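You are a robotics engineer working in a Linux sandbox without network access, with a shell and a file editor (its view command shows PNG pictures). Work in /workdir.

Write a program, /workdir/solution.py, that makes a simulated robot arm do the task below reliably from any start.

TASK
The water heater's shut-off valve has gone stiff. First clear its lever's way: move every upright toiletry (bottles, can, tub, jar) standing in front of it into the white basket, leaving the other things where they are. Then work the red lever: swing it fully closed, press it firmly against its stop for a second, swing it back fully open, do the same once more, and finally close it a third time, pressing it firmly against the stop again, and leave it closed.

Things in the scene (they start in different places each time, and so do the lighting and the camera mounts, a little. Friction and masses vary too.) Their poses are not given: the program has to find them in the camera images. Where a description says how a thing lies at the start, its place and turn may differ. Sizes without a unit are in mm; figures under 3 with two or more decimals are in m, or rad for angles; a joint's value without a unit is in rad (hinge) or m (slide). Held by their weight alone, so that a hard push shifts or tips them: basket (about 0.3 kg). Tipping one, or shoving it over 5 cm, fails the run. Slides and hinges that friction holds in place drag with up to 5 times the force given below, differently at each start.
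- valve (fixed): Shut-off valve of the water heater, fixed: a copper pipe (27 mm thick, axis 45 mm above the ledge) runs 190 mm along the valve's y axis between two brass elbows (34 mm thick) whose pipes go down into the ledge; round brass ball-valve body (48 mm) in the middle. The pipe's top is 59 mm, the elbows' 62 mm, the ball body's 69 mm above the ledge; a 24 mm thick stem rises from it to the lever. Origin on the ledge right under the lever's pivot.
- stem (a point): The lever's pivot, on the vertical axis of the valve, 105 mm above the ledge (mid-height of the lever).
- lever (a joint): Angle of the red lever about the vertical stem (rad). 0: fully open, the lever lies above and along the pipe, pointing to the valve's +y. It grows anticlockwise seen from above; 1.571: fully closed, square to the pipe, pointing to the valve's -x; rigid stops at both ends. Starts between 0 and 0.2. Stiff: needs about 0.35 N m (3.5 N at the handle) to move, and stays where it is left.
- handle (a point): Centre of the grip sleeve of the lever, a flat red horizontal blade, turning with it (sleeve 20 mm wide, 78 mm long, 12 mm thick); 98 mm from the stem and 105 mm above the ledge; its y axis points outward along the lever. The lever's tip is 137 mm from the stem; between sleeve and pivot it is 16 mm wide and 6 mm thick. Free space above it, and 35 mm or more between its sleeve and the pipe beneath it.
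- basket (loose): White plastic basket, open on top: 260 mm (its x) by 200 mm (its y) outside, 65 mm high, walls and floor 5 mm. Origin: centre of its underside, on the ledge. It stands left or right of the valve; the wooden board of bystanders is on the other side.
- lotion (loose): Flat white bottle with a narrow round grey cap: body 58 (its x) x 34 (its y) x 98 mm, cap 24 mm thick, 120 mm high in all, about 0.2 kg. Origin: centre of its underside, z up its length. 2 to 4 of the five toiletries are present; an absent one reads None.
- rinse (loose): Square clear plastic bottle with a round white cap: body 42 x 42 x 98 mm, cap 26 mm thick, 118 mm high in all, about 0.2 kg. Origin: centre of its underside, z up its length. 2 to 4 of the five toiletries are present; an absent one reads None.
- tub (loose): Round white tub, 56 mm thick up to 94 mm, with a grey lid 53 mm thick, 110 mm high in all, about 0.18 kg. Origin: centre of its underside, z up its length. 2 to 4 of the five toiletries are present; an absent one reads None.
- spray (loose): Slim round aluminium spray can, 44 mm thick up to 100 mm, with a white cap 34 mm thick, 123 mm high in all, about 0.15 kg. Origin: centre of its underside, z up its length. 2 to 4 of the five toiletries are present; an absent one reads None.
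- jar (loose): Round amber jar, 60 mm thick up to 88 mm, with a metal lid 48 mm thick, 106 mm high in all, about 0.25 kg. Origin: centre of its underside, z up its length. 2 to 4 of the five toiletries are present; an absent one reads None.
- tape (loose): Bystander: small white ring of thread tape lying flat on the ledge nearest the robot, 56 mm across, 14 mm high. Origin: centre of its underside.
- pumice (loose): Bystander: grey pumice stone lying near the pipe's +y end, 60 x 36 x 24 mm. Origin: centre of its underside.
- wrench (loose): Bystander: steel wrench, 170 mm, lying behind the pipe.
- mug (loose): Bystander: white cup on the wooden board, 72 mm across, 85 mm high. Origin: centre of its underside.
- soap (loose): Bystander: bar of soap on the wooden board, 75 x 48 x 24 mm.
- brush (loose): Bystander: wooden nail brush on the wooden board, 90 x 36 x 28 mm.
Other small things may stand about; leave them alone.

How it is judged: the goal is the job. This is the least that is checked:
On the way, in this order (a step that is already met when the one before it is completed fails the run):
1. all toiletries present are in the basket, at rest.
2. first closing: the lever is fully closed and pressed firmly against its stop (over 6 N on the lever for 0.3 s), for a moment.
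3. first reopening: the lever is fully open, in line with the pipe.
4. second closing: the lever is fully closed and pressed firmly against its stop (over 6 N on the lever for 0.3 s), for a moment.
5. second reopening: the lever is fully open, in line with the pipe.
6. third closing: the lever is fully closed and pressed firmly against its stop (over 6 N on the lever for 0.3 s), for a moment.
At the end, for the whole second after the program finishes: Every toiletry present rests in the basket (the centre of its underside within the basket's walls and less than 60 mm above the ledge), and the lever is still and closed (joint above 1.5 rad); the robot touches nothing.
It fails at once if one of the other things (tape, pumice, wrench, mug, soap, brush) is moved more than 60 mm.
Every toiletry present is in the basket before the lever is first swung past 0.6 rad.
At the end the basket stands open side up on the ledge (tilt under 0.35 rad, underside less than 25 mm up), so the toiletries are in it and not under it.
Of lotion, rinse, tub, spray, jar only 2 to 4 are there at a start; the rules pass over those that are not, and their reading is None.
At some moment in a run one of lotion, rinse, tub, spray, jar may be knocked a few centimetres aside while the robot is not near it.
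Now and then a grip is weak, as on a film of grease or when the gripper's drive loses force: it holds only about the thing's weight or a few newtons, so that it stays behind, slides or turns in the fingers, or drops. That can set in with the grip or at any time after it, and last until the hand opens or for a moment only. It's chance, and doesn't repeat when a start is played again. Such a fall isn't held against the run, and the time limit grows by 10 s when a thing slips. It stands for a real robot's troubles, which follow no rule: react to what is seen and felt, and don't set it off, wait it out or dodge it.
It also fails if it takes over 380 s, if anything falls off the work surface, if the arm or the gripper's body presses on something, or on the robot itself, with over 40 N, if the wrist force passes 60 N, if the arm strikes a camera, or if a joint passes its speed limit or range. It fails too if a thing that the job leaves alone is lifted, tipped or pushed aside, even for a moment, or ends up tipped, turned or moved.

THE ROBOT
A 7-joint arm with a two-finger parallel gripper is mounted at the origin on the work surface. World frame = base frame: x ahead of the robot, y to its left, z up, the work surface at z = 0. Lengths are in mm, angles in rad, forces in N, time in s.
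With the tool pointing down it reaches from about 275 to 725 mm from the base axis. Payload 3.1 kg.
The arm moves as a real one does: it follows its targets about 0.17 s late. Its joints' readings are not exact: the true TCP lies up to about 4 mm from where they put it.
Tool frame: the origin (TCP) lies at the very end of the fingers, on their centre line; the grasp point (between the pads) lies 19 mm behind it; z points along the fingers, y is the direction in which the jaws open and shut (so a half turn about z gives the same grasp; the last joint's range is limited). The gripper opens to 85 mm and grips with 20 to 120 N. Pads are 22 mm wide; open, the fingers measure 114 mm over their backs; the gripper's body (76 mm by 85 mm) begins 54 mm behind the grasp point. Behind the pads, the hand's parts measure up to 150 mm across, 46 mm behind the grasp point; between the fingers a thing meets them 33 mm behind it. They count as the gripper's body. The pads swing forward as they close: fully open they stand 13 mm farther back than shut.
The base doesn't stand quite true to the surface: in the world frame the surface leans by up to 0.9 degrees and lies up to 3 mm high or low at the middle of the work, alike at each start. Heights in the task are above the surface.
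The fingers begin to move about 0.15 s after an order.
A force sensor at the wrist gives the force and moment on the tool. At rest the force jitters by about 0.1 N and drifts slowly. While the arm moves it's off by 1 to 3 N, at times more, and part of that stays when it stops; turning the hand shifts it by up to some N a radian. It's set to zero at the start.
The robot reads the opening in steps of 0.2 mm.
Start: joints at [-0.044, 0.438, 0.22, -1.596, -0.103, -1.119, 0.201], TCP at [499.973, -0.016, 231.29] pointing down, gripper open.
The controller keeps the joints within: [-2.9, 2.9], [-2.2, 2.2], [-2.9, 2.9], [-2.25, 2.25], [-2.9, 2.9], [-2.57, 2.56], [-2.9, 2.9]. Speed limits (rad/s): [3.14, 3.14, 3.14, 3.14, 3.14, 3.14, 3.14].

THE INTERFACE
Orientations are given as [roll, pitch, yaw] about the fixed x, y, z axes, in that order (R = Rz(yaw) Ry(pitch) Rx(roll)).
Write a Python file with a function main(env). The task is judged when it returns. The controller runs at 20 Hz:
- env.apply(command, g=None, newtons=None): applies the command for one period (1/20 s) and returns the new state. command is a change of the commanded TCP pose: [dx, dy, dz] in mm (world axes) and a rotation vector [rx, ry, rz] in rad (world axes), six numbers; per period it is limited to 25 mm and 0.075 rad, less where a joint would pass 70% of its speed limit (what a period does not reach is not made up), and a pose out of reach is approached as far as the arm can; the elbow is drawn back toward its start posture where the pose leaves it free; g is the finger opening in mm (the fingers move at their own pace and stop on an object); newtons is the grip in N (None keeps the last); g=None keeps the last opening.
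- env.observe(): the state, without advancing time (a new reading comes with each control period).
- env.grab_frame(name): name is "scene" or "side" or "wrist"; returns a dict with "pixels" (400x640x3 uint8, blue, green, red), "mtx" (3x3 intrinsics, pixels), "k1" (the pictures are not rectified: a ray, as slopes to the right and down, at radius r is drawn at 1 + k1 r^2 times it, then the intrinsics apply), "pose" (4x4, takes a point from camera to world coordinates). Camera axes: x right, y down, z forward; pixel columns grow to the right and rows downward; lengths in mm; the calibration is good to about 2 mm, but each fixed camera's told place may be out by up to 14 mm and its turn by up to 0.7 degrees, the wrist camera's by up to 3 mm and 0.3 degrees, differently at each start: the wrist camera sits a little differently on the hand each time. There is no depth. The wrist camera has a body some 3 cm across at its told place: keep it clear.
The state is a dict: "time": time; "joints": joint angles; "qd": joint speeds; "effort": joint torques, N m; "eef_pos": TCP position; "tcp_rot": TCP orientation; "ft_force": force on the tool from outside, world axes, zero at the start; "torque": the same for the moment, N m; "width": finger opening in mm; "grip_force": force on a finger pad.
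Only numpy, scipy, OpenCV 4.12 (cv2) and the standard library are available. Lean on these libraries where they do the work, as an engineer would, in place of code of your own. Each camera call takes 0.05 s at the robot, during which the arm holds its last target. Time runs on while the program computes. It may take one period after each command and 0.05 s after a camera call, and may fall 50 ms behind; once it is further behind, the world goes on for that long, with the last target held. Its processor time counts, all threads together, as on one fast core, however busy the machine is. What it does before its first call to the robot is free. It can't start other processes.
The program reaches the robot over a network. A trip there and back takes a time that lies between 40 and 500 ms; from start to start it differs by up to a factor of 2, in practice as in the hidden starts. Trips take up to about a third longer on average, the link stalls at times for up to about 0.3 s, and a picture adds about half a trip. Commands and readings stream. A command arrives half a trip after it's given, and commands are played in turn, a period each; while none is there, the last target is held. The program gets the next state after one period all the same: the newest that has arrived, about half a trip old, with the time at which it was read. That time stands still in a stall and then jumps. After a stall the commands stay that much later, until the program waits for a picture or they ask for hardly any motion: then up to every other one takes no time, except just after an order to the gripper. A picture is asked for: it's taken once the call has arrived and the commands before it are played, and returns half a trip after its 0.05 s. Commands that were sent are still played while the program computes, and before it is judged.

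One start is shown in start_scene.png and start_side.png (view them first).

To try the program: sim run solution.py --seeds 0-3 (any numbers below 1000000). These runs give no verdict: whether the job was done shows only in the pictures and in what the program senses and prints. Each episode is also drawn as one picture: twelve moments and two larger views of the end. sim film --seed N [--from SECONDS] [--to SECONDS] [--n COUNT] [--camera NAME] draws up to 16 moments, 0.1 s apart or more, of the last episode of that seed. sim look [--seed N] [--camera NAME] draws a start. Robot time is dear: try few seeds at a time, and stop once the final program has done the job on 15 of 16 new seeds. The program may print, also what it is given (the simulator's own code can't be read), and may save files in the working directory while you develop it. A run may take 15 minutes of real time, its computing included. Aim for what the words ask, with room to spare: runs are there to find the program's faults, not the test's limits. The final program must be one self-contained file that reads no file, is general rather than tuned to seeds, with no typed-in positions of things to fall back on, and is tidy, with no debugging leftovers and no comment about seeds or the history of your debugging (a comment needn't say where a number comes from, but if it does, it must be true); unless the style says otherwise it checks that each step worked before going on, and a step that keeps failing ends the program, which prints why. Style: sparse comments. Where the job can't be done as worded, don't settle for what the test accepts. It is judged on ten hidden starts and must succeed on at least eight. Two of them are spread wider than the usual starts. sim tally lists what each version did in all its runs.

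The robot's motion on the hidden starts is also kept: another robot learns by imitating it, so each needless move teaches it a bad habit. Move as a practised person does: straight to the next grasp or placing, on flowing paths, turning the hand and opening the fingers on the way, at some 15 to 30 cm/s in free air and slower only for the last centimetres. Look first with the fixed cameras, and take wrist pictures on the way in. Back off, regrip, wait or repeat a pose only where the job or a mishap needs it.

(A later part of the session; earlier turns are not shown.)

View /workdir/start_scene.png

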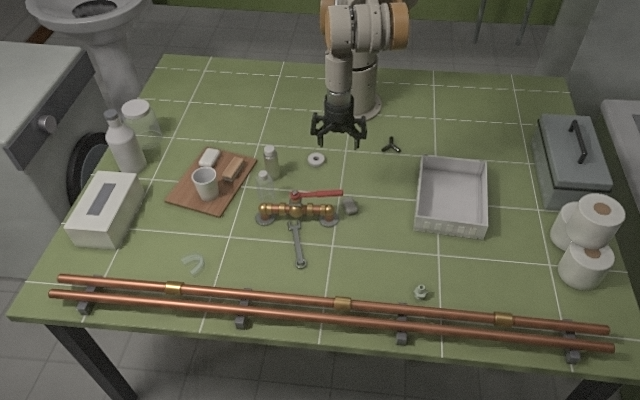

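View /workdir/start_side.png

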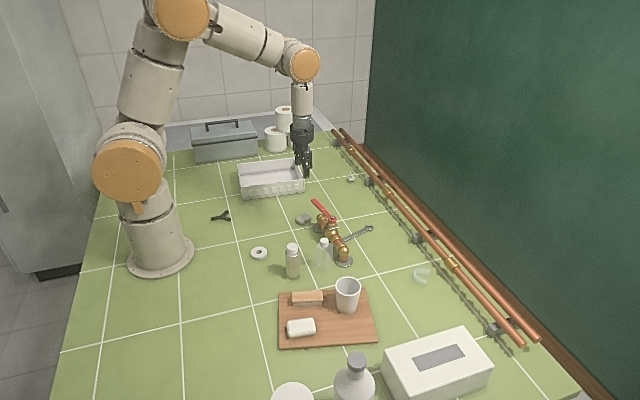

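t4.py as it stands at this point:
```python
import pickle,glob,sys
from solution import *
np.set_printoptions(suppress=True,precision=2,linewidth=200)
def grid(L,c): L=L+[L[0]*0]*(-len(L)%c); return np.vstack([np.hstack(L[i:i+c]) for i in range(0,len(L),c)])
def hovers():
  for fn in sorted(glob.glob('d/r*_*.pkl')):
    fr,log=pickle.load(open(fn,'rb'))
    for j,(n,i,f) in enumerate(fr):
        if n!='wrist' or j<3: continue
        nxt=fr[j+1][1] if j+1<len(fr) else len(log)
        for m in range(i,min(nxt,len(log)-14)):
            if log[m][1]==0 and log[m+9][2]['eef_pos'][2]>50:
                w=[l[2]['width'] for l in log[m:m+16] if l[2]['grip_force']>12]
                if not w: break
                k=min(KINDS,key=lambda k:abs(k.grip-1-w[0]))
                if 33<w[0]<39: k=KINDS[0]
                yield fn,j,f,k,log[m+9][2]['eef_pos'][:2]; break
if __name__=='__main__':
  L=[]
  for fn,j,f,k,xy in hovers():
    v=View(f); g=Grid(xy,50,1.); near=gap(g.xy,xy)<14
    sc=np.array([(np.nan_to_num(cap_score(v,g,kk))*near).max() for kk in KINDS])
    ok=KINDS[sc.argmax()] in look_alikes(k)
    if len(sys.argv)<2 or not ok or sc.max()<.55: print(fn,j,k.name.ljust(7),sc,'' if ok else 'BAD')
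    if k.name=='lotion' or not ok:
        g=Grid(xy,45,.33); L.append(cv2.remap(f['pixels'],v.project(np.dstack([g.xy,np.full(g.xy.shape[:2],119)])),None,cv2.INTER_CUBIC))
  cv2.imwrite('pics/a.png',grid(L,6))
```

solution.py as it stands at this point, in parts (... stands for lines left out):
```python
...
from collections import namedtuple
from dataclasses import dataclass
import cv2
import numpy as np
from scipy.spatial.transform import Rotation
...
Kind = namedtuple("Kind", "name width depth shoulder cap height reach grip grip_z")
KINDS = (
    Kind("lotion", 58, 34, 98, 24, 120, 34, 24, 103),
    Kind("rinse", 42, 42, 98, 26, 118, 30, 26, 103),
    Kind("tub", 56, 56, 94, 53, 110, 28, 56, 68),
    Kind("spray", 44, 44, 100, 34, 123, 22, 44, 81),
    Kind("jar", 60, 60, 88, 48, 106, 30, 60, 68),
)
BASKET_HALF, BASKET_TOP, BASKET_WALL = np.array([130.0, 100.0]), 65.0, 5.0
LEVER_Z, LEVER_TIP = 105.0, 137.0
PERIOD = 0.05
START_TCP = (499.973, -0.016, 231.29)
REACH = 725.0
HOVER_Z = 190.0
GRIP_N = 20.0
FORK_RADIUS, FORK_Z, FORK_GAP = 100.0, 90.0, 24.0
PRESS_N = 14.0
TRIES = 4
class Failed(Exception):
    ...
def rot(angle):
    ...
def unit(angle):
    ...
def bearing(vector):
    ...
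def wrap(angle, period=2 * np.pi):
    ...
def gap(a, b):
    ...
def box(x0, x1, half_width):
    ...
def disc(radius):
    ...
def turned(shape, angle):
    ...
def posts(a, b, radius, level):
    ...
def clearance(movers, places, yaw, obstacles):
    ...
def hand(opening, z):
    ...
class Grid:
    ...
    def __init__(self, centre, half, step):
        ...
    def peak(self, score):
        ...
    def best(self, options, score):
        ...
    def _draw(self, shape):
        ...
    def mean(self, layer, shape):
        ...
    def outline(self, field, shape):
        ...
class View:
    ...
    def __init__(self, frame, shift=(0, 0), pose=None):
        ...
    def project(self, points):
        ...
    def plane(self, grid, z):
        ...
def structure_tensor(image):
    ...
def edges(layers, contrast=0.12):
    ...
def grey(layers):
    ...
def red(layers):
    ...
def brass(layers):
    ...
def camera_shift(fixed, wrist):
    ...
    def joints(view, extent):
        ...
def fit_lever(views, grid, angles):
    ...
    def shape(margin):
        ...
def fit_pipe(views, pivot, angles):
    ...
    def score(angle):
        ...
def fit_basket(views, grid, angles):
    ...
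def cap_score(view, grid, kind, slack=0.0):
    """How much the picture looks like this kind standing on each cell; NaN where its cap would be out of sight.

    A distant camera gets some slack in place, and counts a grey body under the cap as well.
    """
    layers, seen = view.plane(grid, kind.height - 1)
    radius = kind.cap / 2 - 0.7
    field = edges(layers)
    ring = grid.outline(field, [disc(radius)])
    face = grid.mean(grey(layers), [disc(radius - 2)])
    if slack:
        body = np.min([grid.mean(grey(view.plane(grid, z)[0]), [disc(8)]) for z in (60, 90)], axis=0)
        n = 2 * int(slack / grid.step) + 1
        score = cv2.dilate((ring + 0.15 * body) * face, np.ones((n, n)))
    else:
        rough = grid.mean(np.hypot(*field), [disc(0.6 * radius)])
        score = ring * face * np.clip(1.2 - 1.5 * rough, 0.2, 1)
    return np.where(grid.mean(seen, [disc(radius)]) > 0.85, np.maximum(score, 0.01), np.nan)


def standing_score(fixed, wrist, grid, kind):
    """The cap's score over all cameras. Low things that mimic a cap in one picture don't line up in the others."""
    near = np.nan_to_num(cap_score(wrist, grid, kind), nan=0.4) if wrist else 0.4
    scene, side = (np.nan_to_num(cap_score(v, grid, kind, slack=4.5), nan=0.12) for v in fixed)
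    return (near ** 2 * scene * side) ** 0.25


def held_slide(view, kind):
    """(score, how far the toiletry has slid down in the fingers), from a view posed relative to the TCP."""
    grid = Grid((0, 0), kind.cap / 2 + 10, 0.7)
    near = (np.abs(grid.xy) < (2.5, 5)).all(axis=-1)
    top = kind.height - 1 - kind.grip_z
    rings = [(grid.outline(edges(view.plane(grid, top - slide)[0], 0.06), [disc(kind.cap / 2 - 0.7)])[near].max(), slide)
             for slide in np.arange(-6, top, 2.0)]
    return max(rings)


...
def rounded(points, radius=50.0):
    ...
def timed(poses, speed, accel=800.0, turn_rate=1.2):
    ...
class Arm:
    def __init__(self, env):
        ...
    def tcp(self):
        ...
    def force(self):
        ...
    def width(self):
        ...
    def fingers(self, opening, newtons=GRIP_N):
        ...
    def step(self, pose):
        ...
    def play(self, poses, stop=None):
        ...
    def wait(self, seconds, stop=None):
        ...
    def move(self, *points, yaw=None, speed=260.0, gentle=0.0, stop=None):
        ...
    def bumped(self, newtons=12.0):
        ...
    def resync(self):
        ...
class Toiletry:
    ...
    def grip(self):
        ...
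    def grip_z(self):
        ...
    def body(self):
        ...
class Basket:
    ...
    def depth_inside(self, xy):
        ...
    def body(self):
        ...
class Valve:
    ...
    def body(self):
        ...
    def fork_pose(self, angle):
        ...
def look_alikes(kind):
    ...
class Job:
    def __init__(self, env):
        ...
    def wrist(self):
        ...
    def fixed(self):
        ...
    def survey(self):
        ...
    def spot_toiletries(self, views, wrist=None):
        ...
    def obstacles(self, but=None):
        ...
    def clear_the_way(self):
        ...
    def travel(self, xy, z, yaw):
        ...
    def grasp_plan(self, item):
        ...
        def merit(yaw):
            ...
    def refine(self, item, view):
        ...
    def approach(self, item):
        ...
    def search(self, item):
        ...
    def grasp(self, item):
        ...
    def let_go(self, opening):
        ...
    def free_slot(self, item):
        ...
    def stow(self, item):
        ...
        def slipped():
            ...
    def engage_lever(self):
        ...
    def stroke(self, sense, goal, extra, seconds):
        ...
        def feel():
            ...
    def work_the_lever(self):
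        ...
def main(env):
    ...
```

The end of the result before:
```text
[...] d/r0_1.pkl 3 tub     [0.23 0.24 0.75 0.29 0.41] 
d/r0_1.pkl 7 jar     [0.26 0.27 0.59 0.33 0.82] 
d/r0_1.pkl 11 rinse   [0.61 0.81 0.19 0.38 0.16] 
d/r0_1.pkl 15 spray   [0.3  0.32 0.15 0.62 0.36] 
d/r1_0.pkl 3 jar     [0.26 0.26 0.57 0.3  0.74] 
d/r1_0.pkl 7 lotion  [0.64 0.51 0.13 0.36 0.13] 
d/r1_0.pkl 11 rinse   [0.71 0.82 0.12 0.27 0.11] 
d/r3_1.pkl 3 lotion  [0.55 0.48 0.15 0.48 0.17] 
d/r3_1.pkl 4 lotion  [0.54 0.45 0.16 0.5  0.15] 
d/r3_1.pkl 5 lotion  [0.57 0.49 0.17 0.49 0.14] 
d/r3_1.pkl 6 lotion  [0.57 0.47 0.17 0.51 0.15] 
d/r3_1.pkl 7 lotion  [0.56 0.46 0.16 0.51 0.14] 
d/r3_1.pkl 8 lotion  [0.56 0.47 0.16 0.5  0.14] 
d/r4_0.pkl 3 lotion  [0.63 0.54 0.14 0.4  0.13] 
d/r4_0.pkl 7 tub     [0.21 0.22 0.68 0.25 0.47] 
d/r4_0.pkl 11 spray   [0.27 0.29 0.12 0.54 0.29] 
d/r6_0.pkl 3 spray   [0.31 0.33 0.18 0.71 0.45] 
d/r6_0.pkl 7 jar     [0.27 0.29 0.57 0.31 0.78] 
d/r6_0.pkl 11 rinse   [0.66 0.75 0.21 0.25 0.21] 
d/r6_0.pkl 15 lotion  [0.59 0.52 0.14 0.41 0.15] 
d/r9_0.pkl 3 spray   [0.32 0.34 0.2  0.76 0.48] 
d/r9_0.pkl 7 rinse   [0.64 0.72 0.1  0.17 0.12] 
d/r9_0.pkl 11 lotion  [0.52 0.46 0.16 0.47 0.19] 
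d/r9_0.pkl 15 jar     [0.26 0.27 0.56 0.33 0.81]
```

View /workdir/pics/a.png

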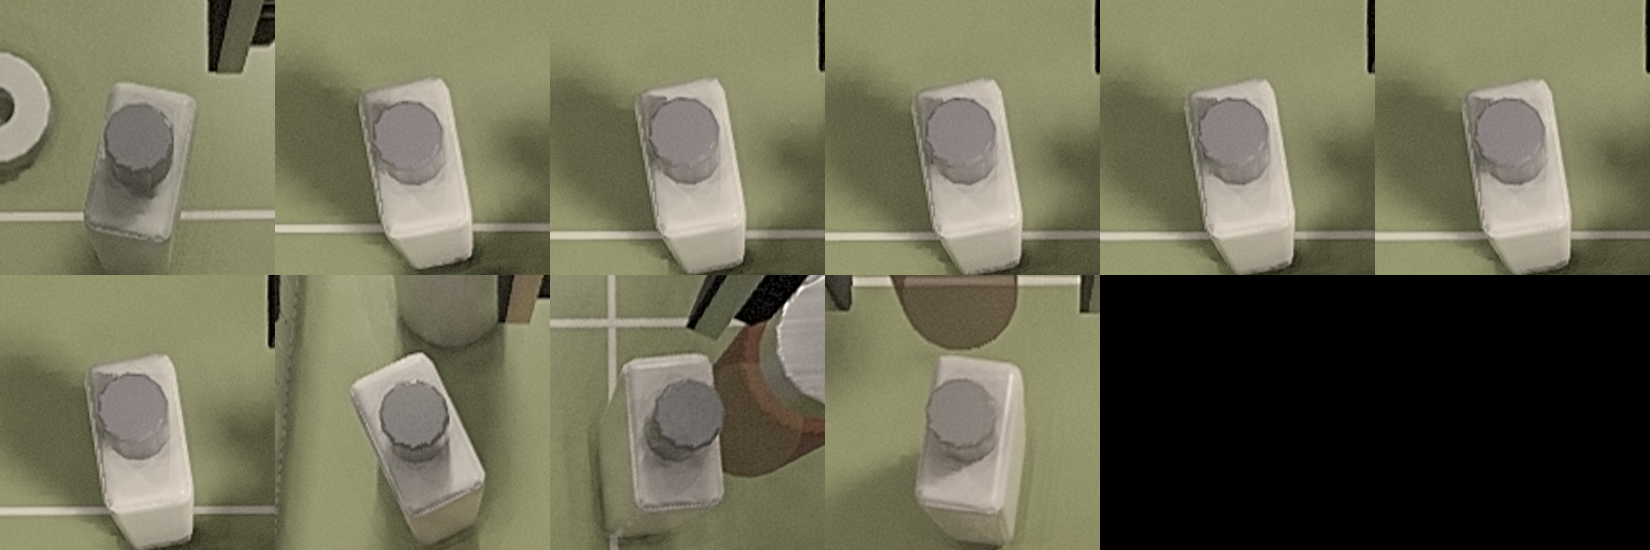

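```bash
cd /workdir; python3 - <<'E'
s=open('solution.py').read()
s=s.replace('''    field = edges(layers)
    ring = grid.outline(field, [disc(radius)])
    face = grid.mean(grey(layers), [disc(radius - 2)])''','''    ring = grid.outline(edges(layers, 0.12 if slack else 0.08), [disc(radius)])
    top = [disc(radius - 2)]
    face = grid.mean(grey(layers), top)''')
s=s.replace('''        rough = grid.mean(np.hypot(*field), [disc(0.6 * radius)])
        score = ring * face * np.clip(1.2 - 1.5 * rough, 0.2, 1)''','''        shade = layers[..., 1] - 5
        mottled = np.sqrt(np.abs(grid.mean(shade ** 2, top) - grid.mean(shade, top) ** 2))
        score = ring * face * np.clip(1.2 - 3 * mottled, 0.3, 1)''')
s=s.replace('''def held_slide(''','''def change_map(before, after, grid):
    """Where something has come to lie on the bare ledge, for each fixed camera."""
    def change(old, new):
        (a, _), (b, seen) = old.plane(grid, 25), new.plane(grid, 25)
        return np.clip((a[..., 0] - b[..., 0] - 0.08) * 4, 0, 1) * seen

    return [change(old, new) for old, new in zip(before, after)]


def fit_lying(view, grid, kind, angles, prior):
    """(score, middle of the body, (direction of the cap, width as it lies)) for this kind on its side."""
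    half = kind.shoulder / 2
    planes = {}
    for across in {kind.width, kind.depth}:
        tall = kind.width + kind.depth - across
        layers, _ = view.plane(grid, tall * (0.55 if kind.grip == kind.width else 0.8))
        planes[across] = edges(layers, 0.06), grey(layers), np.clip((1 - layers[..., 0]) * 3, 0, 1)

    def score(option):
        angle, across = option
        field, pale, covered = planes[across]
        body, cap = turned([box(-half, half, across / 2), box(half, kind.height - half, kind.cap / 2)], angle)
        outline = grid.outline(field, [body, cap]) + 0.1 * grid.outline(field, [cap])
        return outline * (0.4 + 0.3 * grid.mean(pale, [cap]) + 0.3 * grid.mean(covered, [body])) * prior

    return grid.best([(angle, across) for angle in angles for across in planes], score)


def held_slide(''')
open('solution.py','w').write(s)
E
python3 t4.py; cat > t5.py <<'E'
from t4 import *
import time
K={k.name:k for k in KINDS}
J={'r0_1':{4:['tub'],8:['tub','jar'],12:['jar','rinse','spray'],16:['rinse','lotion']},'r6_0':{4:['spray','tub'],12:['rinse'],16:['lotion','rinse']},'r9_0':{4:['spray'],8:['rinse','spray'],12:['lotion','spray'],16:['jar','rinse']},'r4_0':{4:['lotion','spray'],8:['lotion','rinse']}}
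L=[];C=[]
for r,js in J.items():
    fr,log=pickle.load(open(f'd/{r}.pkl','rb'))
    w0=View(fr[2][2]); sh=[camera_shift(View(fr[i][2]),w0) for i in (0,1)]; F0=[View(fr[i][2],sh[i]) for i in (0,1)]
    for j,names in js.items():
        v=View(fr[j][2]); F=[View(fr[j+1+i][2],sh[i]) for i in (0,1)]; im=fr[j][2]['pixels'].copy()
        c=log[fr[j][1]-1][2]['eef_pos'][:2]
        G=Grid((450,0),(400,650),3); ch=change_map(F0,F,G); C.append(np.uint8(np.dstack([ch[0],ch[1],ch[1]])*255))
        for n,nm in enumerate(names):
            k=K[nm]; t=time.process_time()
            g=Grid(c,260,2.5); sc,xy,(a,ac)=fit_lying(v,g,k,np.arange(0,6.28,.13),1); s0=sc
            g=Grid(xy,85,1.2); sc,xy,(a,ac)=fit_lying(v,g,k,np.r_[a+np.arange(-.1,.11,.05),a+np.pi+np.arange(-.1,.11,.05)],1)
            chg=[round(float(G.mean(x,[disc(25)])[np.unravel_index(gap(G.xy,xy).argmin(),x.shape)]),2) for x in ch]
            print(r,j,nm,round(s0,2),round(sc,2),xy,ac,chg,round(time.process_time()-t,2))
            for P in turned([box(-k.shoulder/2,k.shoulder/2,ac/2),box(k.shoulder/2,k.height-k.shoulder/2,k.cap/2)],a):
                cv2.polylines(im,[np.int32(v.project(np.c_[P+xy,np.full(4,28)]))],True,[(0,0,255),(255,0,0),(0,255,255)][n],1)
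            cv2.putText(im,f'{r} {j} {nm} {sc:.2f}',(5,20+20*n),0,.6,[(0,0,255),(255,0,0),(0,255,255)][n],2)
        L.append(im)
cv2.imwrite('pics/a.png',grid(L,3)); cv2.imwrite('pics/b.png',grid(C,4))
E
python3 t5.py
```

View /workdir/pics/a.png

View /workdir/pics/b.png

```text
d/r0_1.pkl 3 tub     [0.25 0.26 0.81 0.32 0.45] 
d/r0_1.pkl 7 jar     [0.27 0.28 0.37 0.36 0.85] 
d/r0_1.pkl 11 rinse   [0.7  0.87 0.19 0.33 0.17] 
d/r0_1.pkl 15 spray   [0.32 0.34 0.1  0.67 0.23] 
d/r1_0.pkl 3 jar     [0.28 0.28 0.39 0.34 0.78] 
d/r1_0.pkl 7 lotion  [0.73 0.59 0.15 0.31 0.14] 
d/r1_0.pkl 11 rinse   [0.79 0.87 0.13 0.22 0.12] 
d/r3_1.pkl 3 lotion  [0.64 0.57 0.12 0.41 0.15] 
d/r3_1.pkl 4 lotion  [0.63 0.52 0.1  0.41 0.14] 
d/r3_1.pkl 5 lotion  [0.66 0.57 0.11 0.43 0.13] 
d/r3_1.pkl 6 lotion  [0.66 0.55 0.11 0.42 0.14] 
d/r3_1.pkl 7 lotion  [0.66 0.54 0.11 0.43 0.13] 
d/r3_1.pkl 8 lotion  [0.66 0.54 0.11 0.41 0.13] 
d/r4_0.pkl 3 lotion  [0.7  0.6  0.11 0.31 0.13] 
d/r4_0.pkl 7 tub     [0.24 0.25 0.76 0.28 0.58] 
d/r4_0.pkl 11 spray   [0.3  0.32 0.07 0.59 0.15] 
d/r6_0.pkl 3 spray   [0.35 0.37 0.17 0.78 0.38] 
d/r6_0.pkl 7 jar     [0.33 0.33 0.27 0.35 0.83] 
d/r6_0.pkl 11 rinse   [0.75 0.81 0.2  0.21 0.22] 
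d/r6_0.pkl 15 lotion  [0.66 0.57 0.14 0.35 0.17] 
d/r9_0.pkl 3 spray   [0.35 0.38 0.14 0.81 0.3 ] 
d/r9_0.pkl 7 rinse   [0.75 0.8  0.13 0.18 0.16] 
d/r9_0.pkl 11 lotion  [0.62 0.56 0.17 0.42 0.2 ] 
d/r9_0.pkl 15 jar     [0.28 0.3  0.5  0.36 0.86] 
r0_1 4 tub 0.72 0.76 [573.5  -77.27] 56 [1.0, 0.49] 0.58
r0_1 8 tub 0.82 0.75 [ 585.54 -101.65] 56 [0.89, 0.02] 0.58
r0_1 8 jar 0.67 0.63 [514.24   3.45] 60 [0.93, 1.0] 0.58
r0_1 12 jar 0.79 0.73 [451.03 -84.27] 60 [1.0, 0.37] 0.56
r0_1 12 rinse 0.66 0.6 [403.63  64.53] 42 [0.6, 0.78] 0.58
r0_1 12 spray 0.6 0.53 [403.43  63.33] 44 [0.67, 0.79] 0.6
r0_1 16 rinse 0.7 0.6 [583.65 -96.17] 42 [0.98, 0.08] 0.58
r0_1 16 lotion 0.72 0.7 [ 413.55 -198.57] 34 [-0.0, 0.0] 1.16
r6_0 4 spray 0.63 0.66 [312.77 248.27] 44 [0.3, 0.17] 0.61
r6_0 4 tub 0.53 0.48 [304.07 266.37] 56 [0.38, 0.18] 0.58
r6_0 12 rinse 0.43 0.41 [716.98  78.68] 42 [0.0, 0.0] 0.6
r6_0 16 lotion 0.86 0.78 [494.94 173.16] 58 [0.86, 0.99] 1.22
r6_0 16 rinse 0.49 0.45 [499.84 174.46] 42 [0.75, 0.94] 0.61
r9_0 4 spray 0.63 0.52 [321.6  372.93] 44 [0.0, 0.0] 0.63
r9_0 8 rinse 0.63 0.49 [383.09 159.46] 42 [1.0, 0.99] 0.59
r9_0 8 spray 0.61 0.54 [454.39 245.76] 44 [0.64, 0.72] 0.62
r9_0 12 lotion 0.77 0.81 [476.31 131.76] 58 [1.0, 1.0] 1.23
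r9_0 12 spray 0.57 0.5 [450.11 244.26] 44 [0.67, 0.69] 0.64
r9_0 16 jar 0.63 0.63 [483.55 118.2 ] 60 [1.0, 0.99] 0.6
r9_0 16 rinse 0.71 0.7 [667.35  22.  ] 42 [0.01, 0.0] 0.6
r4_0 4 lotion 0.66 0.58 [ 484.19 -376.51] 58 [-0.0, 0.0] 1.22
r4_0 4 spray 0.54 0.47 [ 476.59 -444.01] 44 [0.0, 0.0] 0.62
r4_0 8 lotion 0.8 0.76 [660.16  42.87] 34 [-0.0, 0.0] 1.19
r4_0 8 rinse 0.69 0.64 [662.66  49.17] 42 [-0.0, 0.0] 0.59
```

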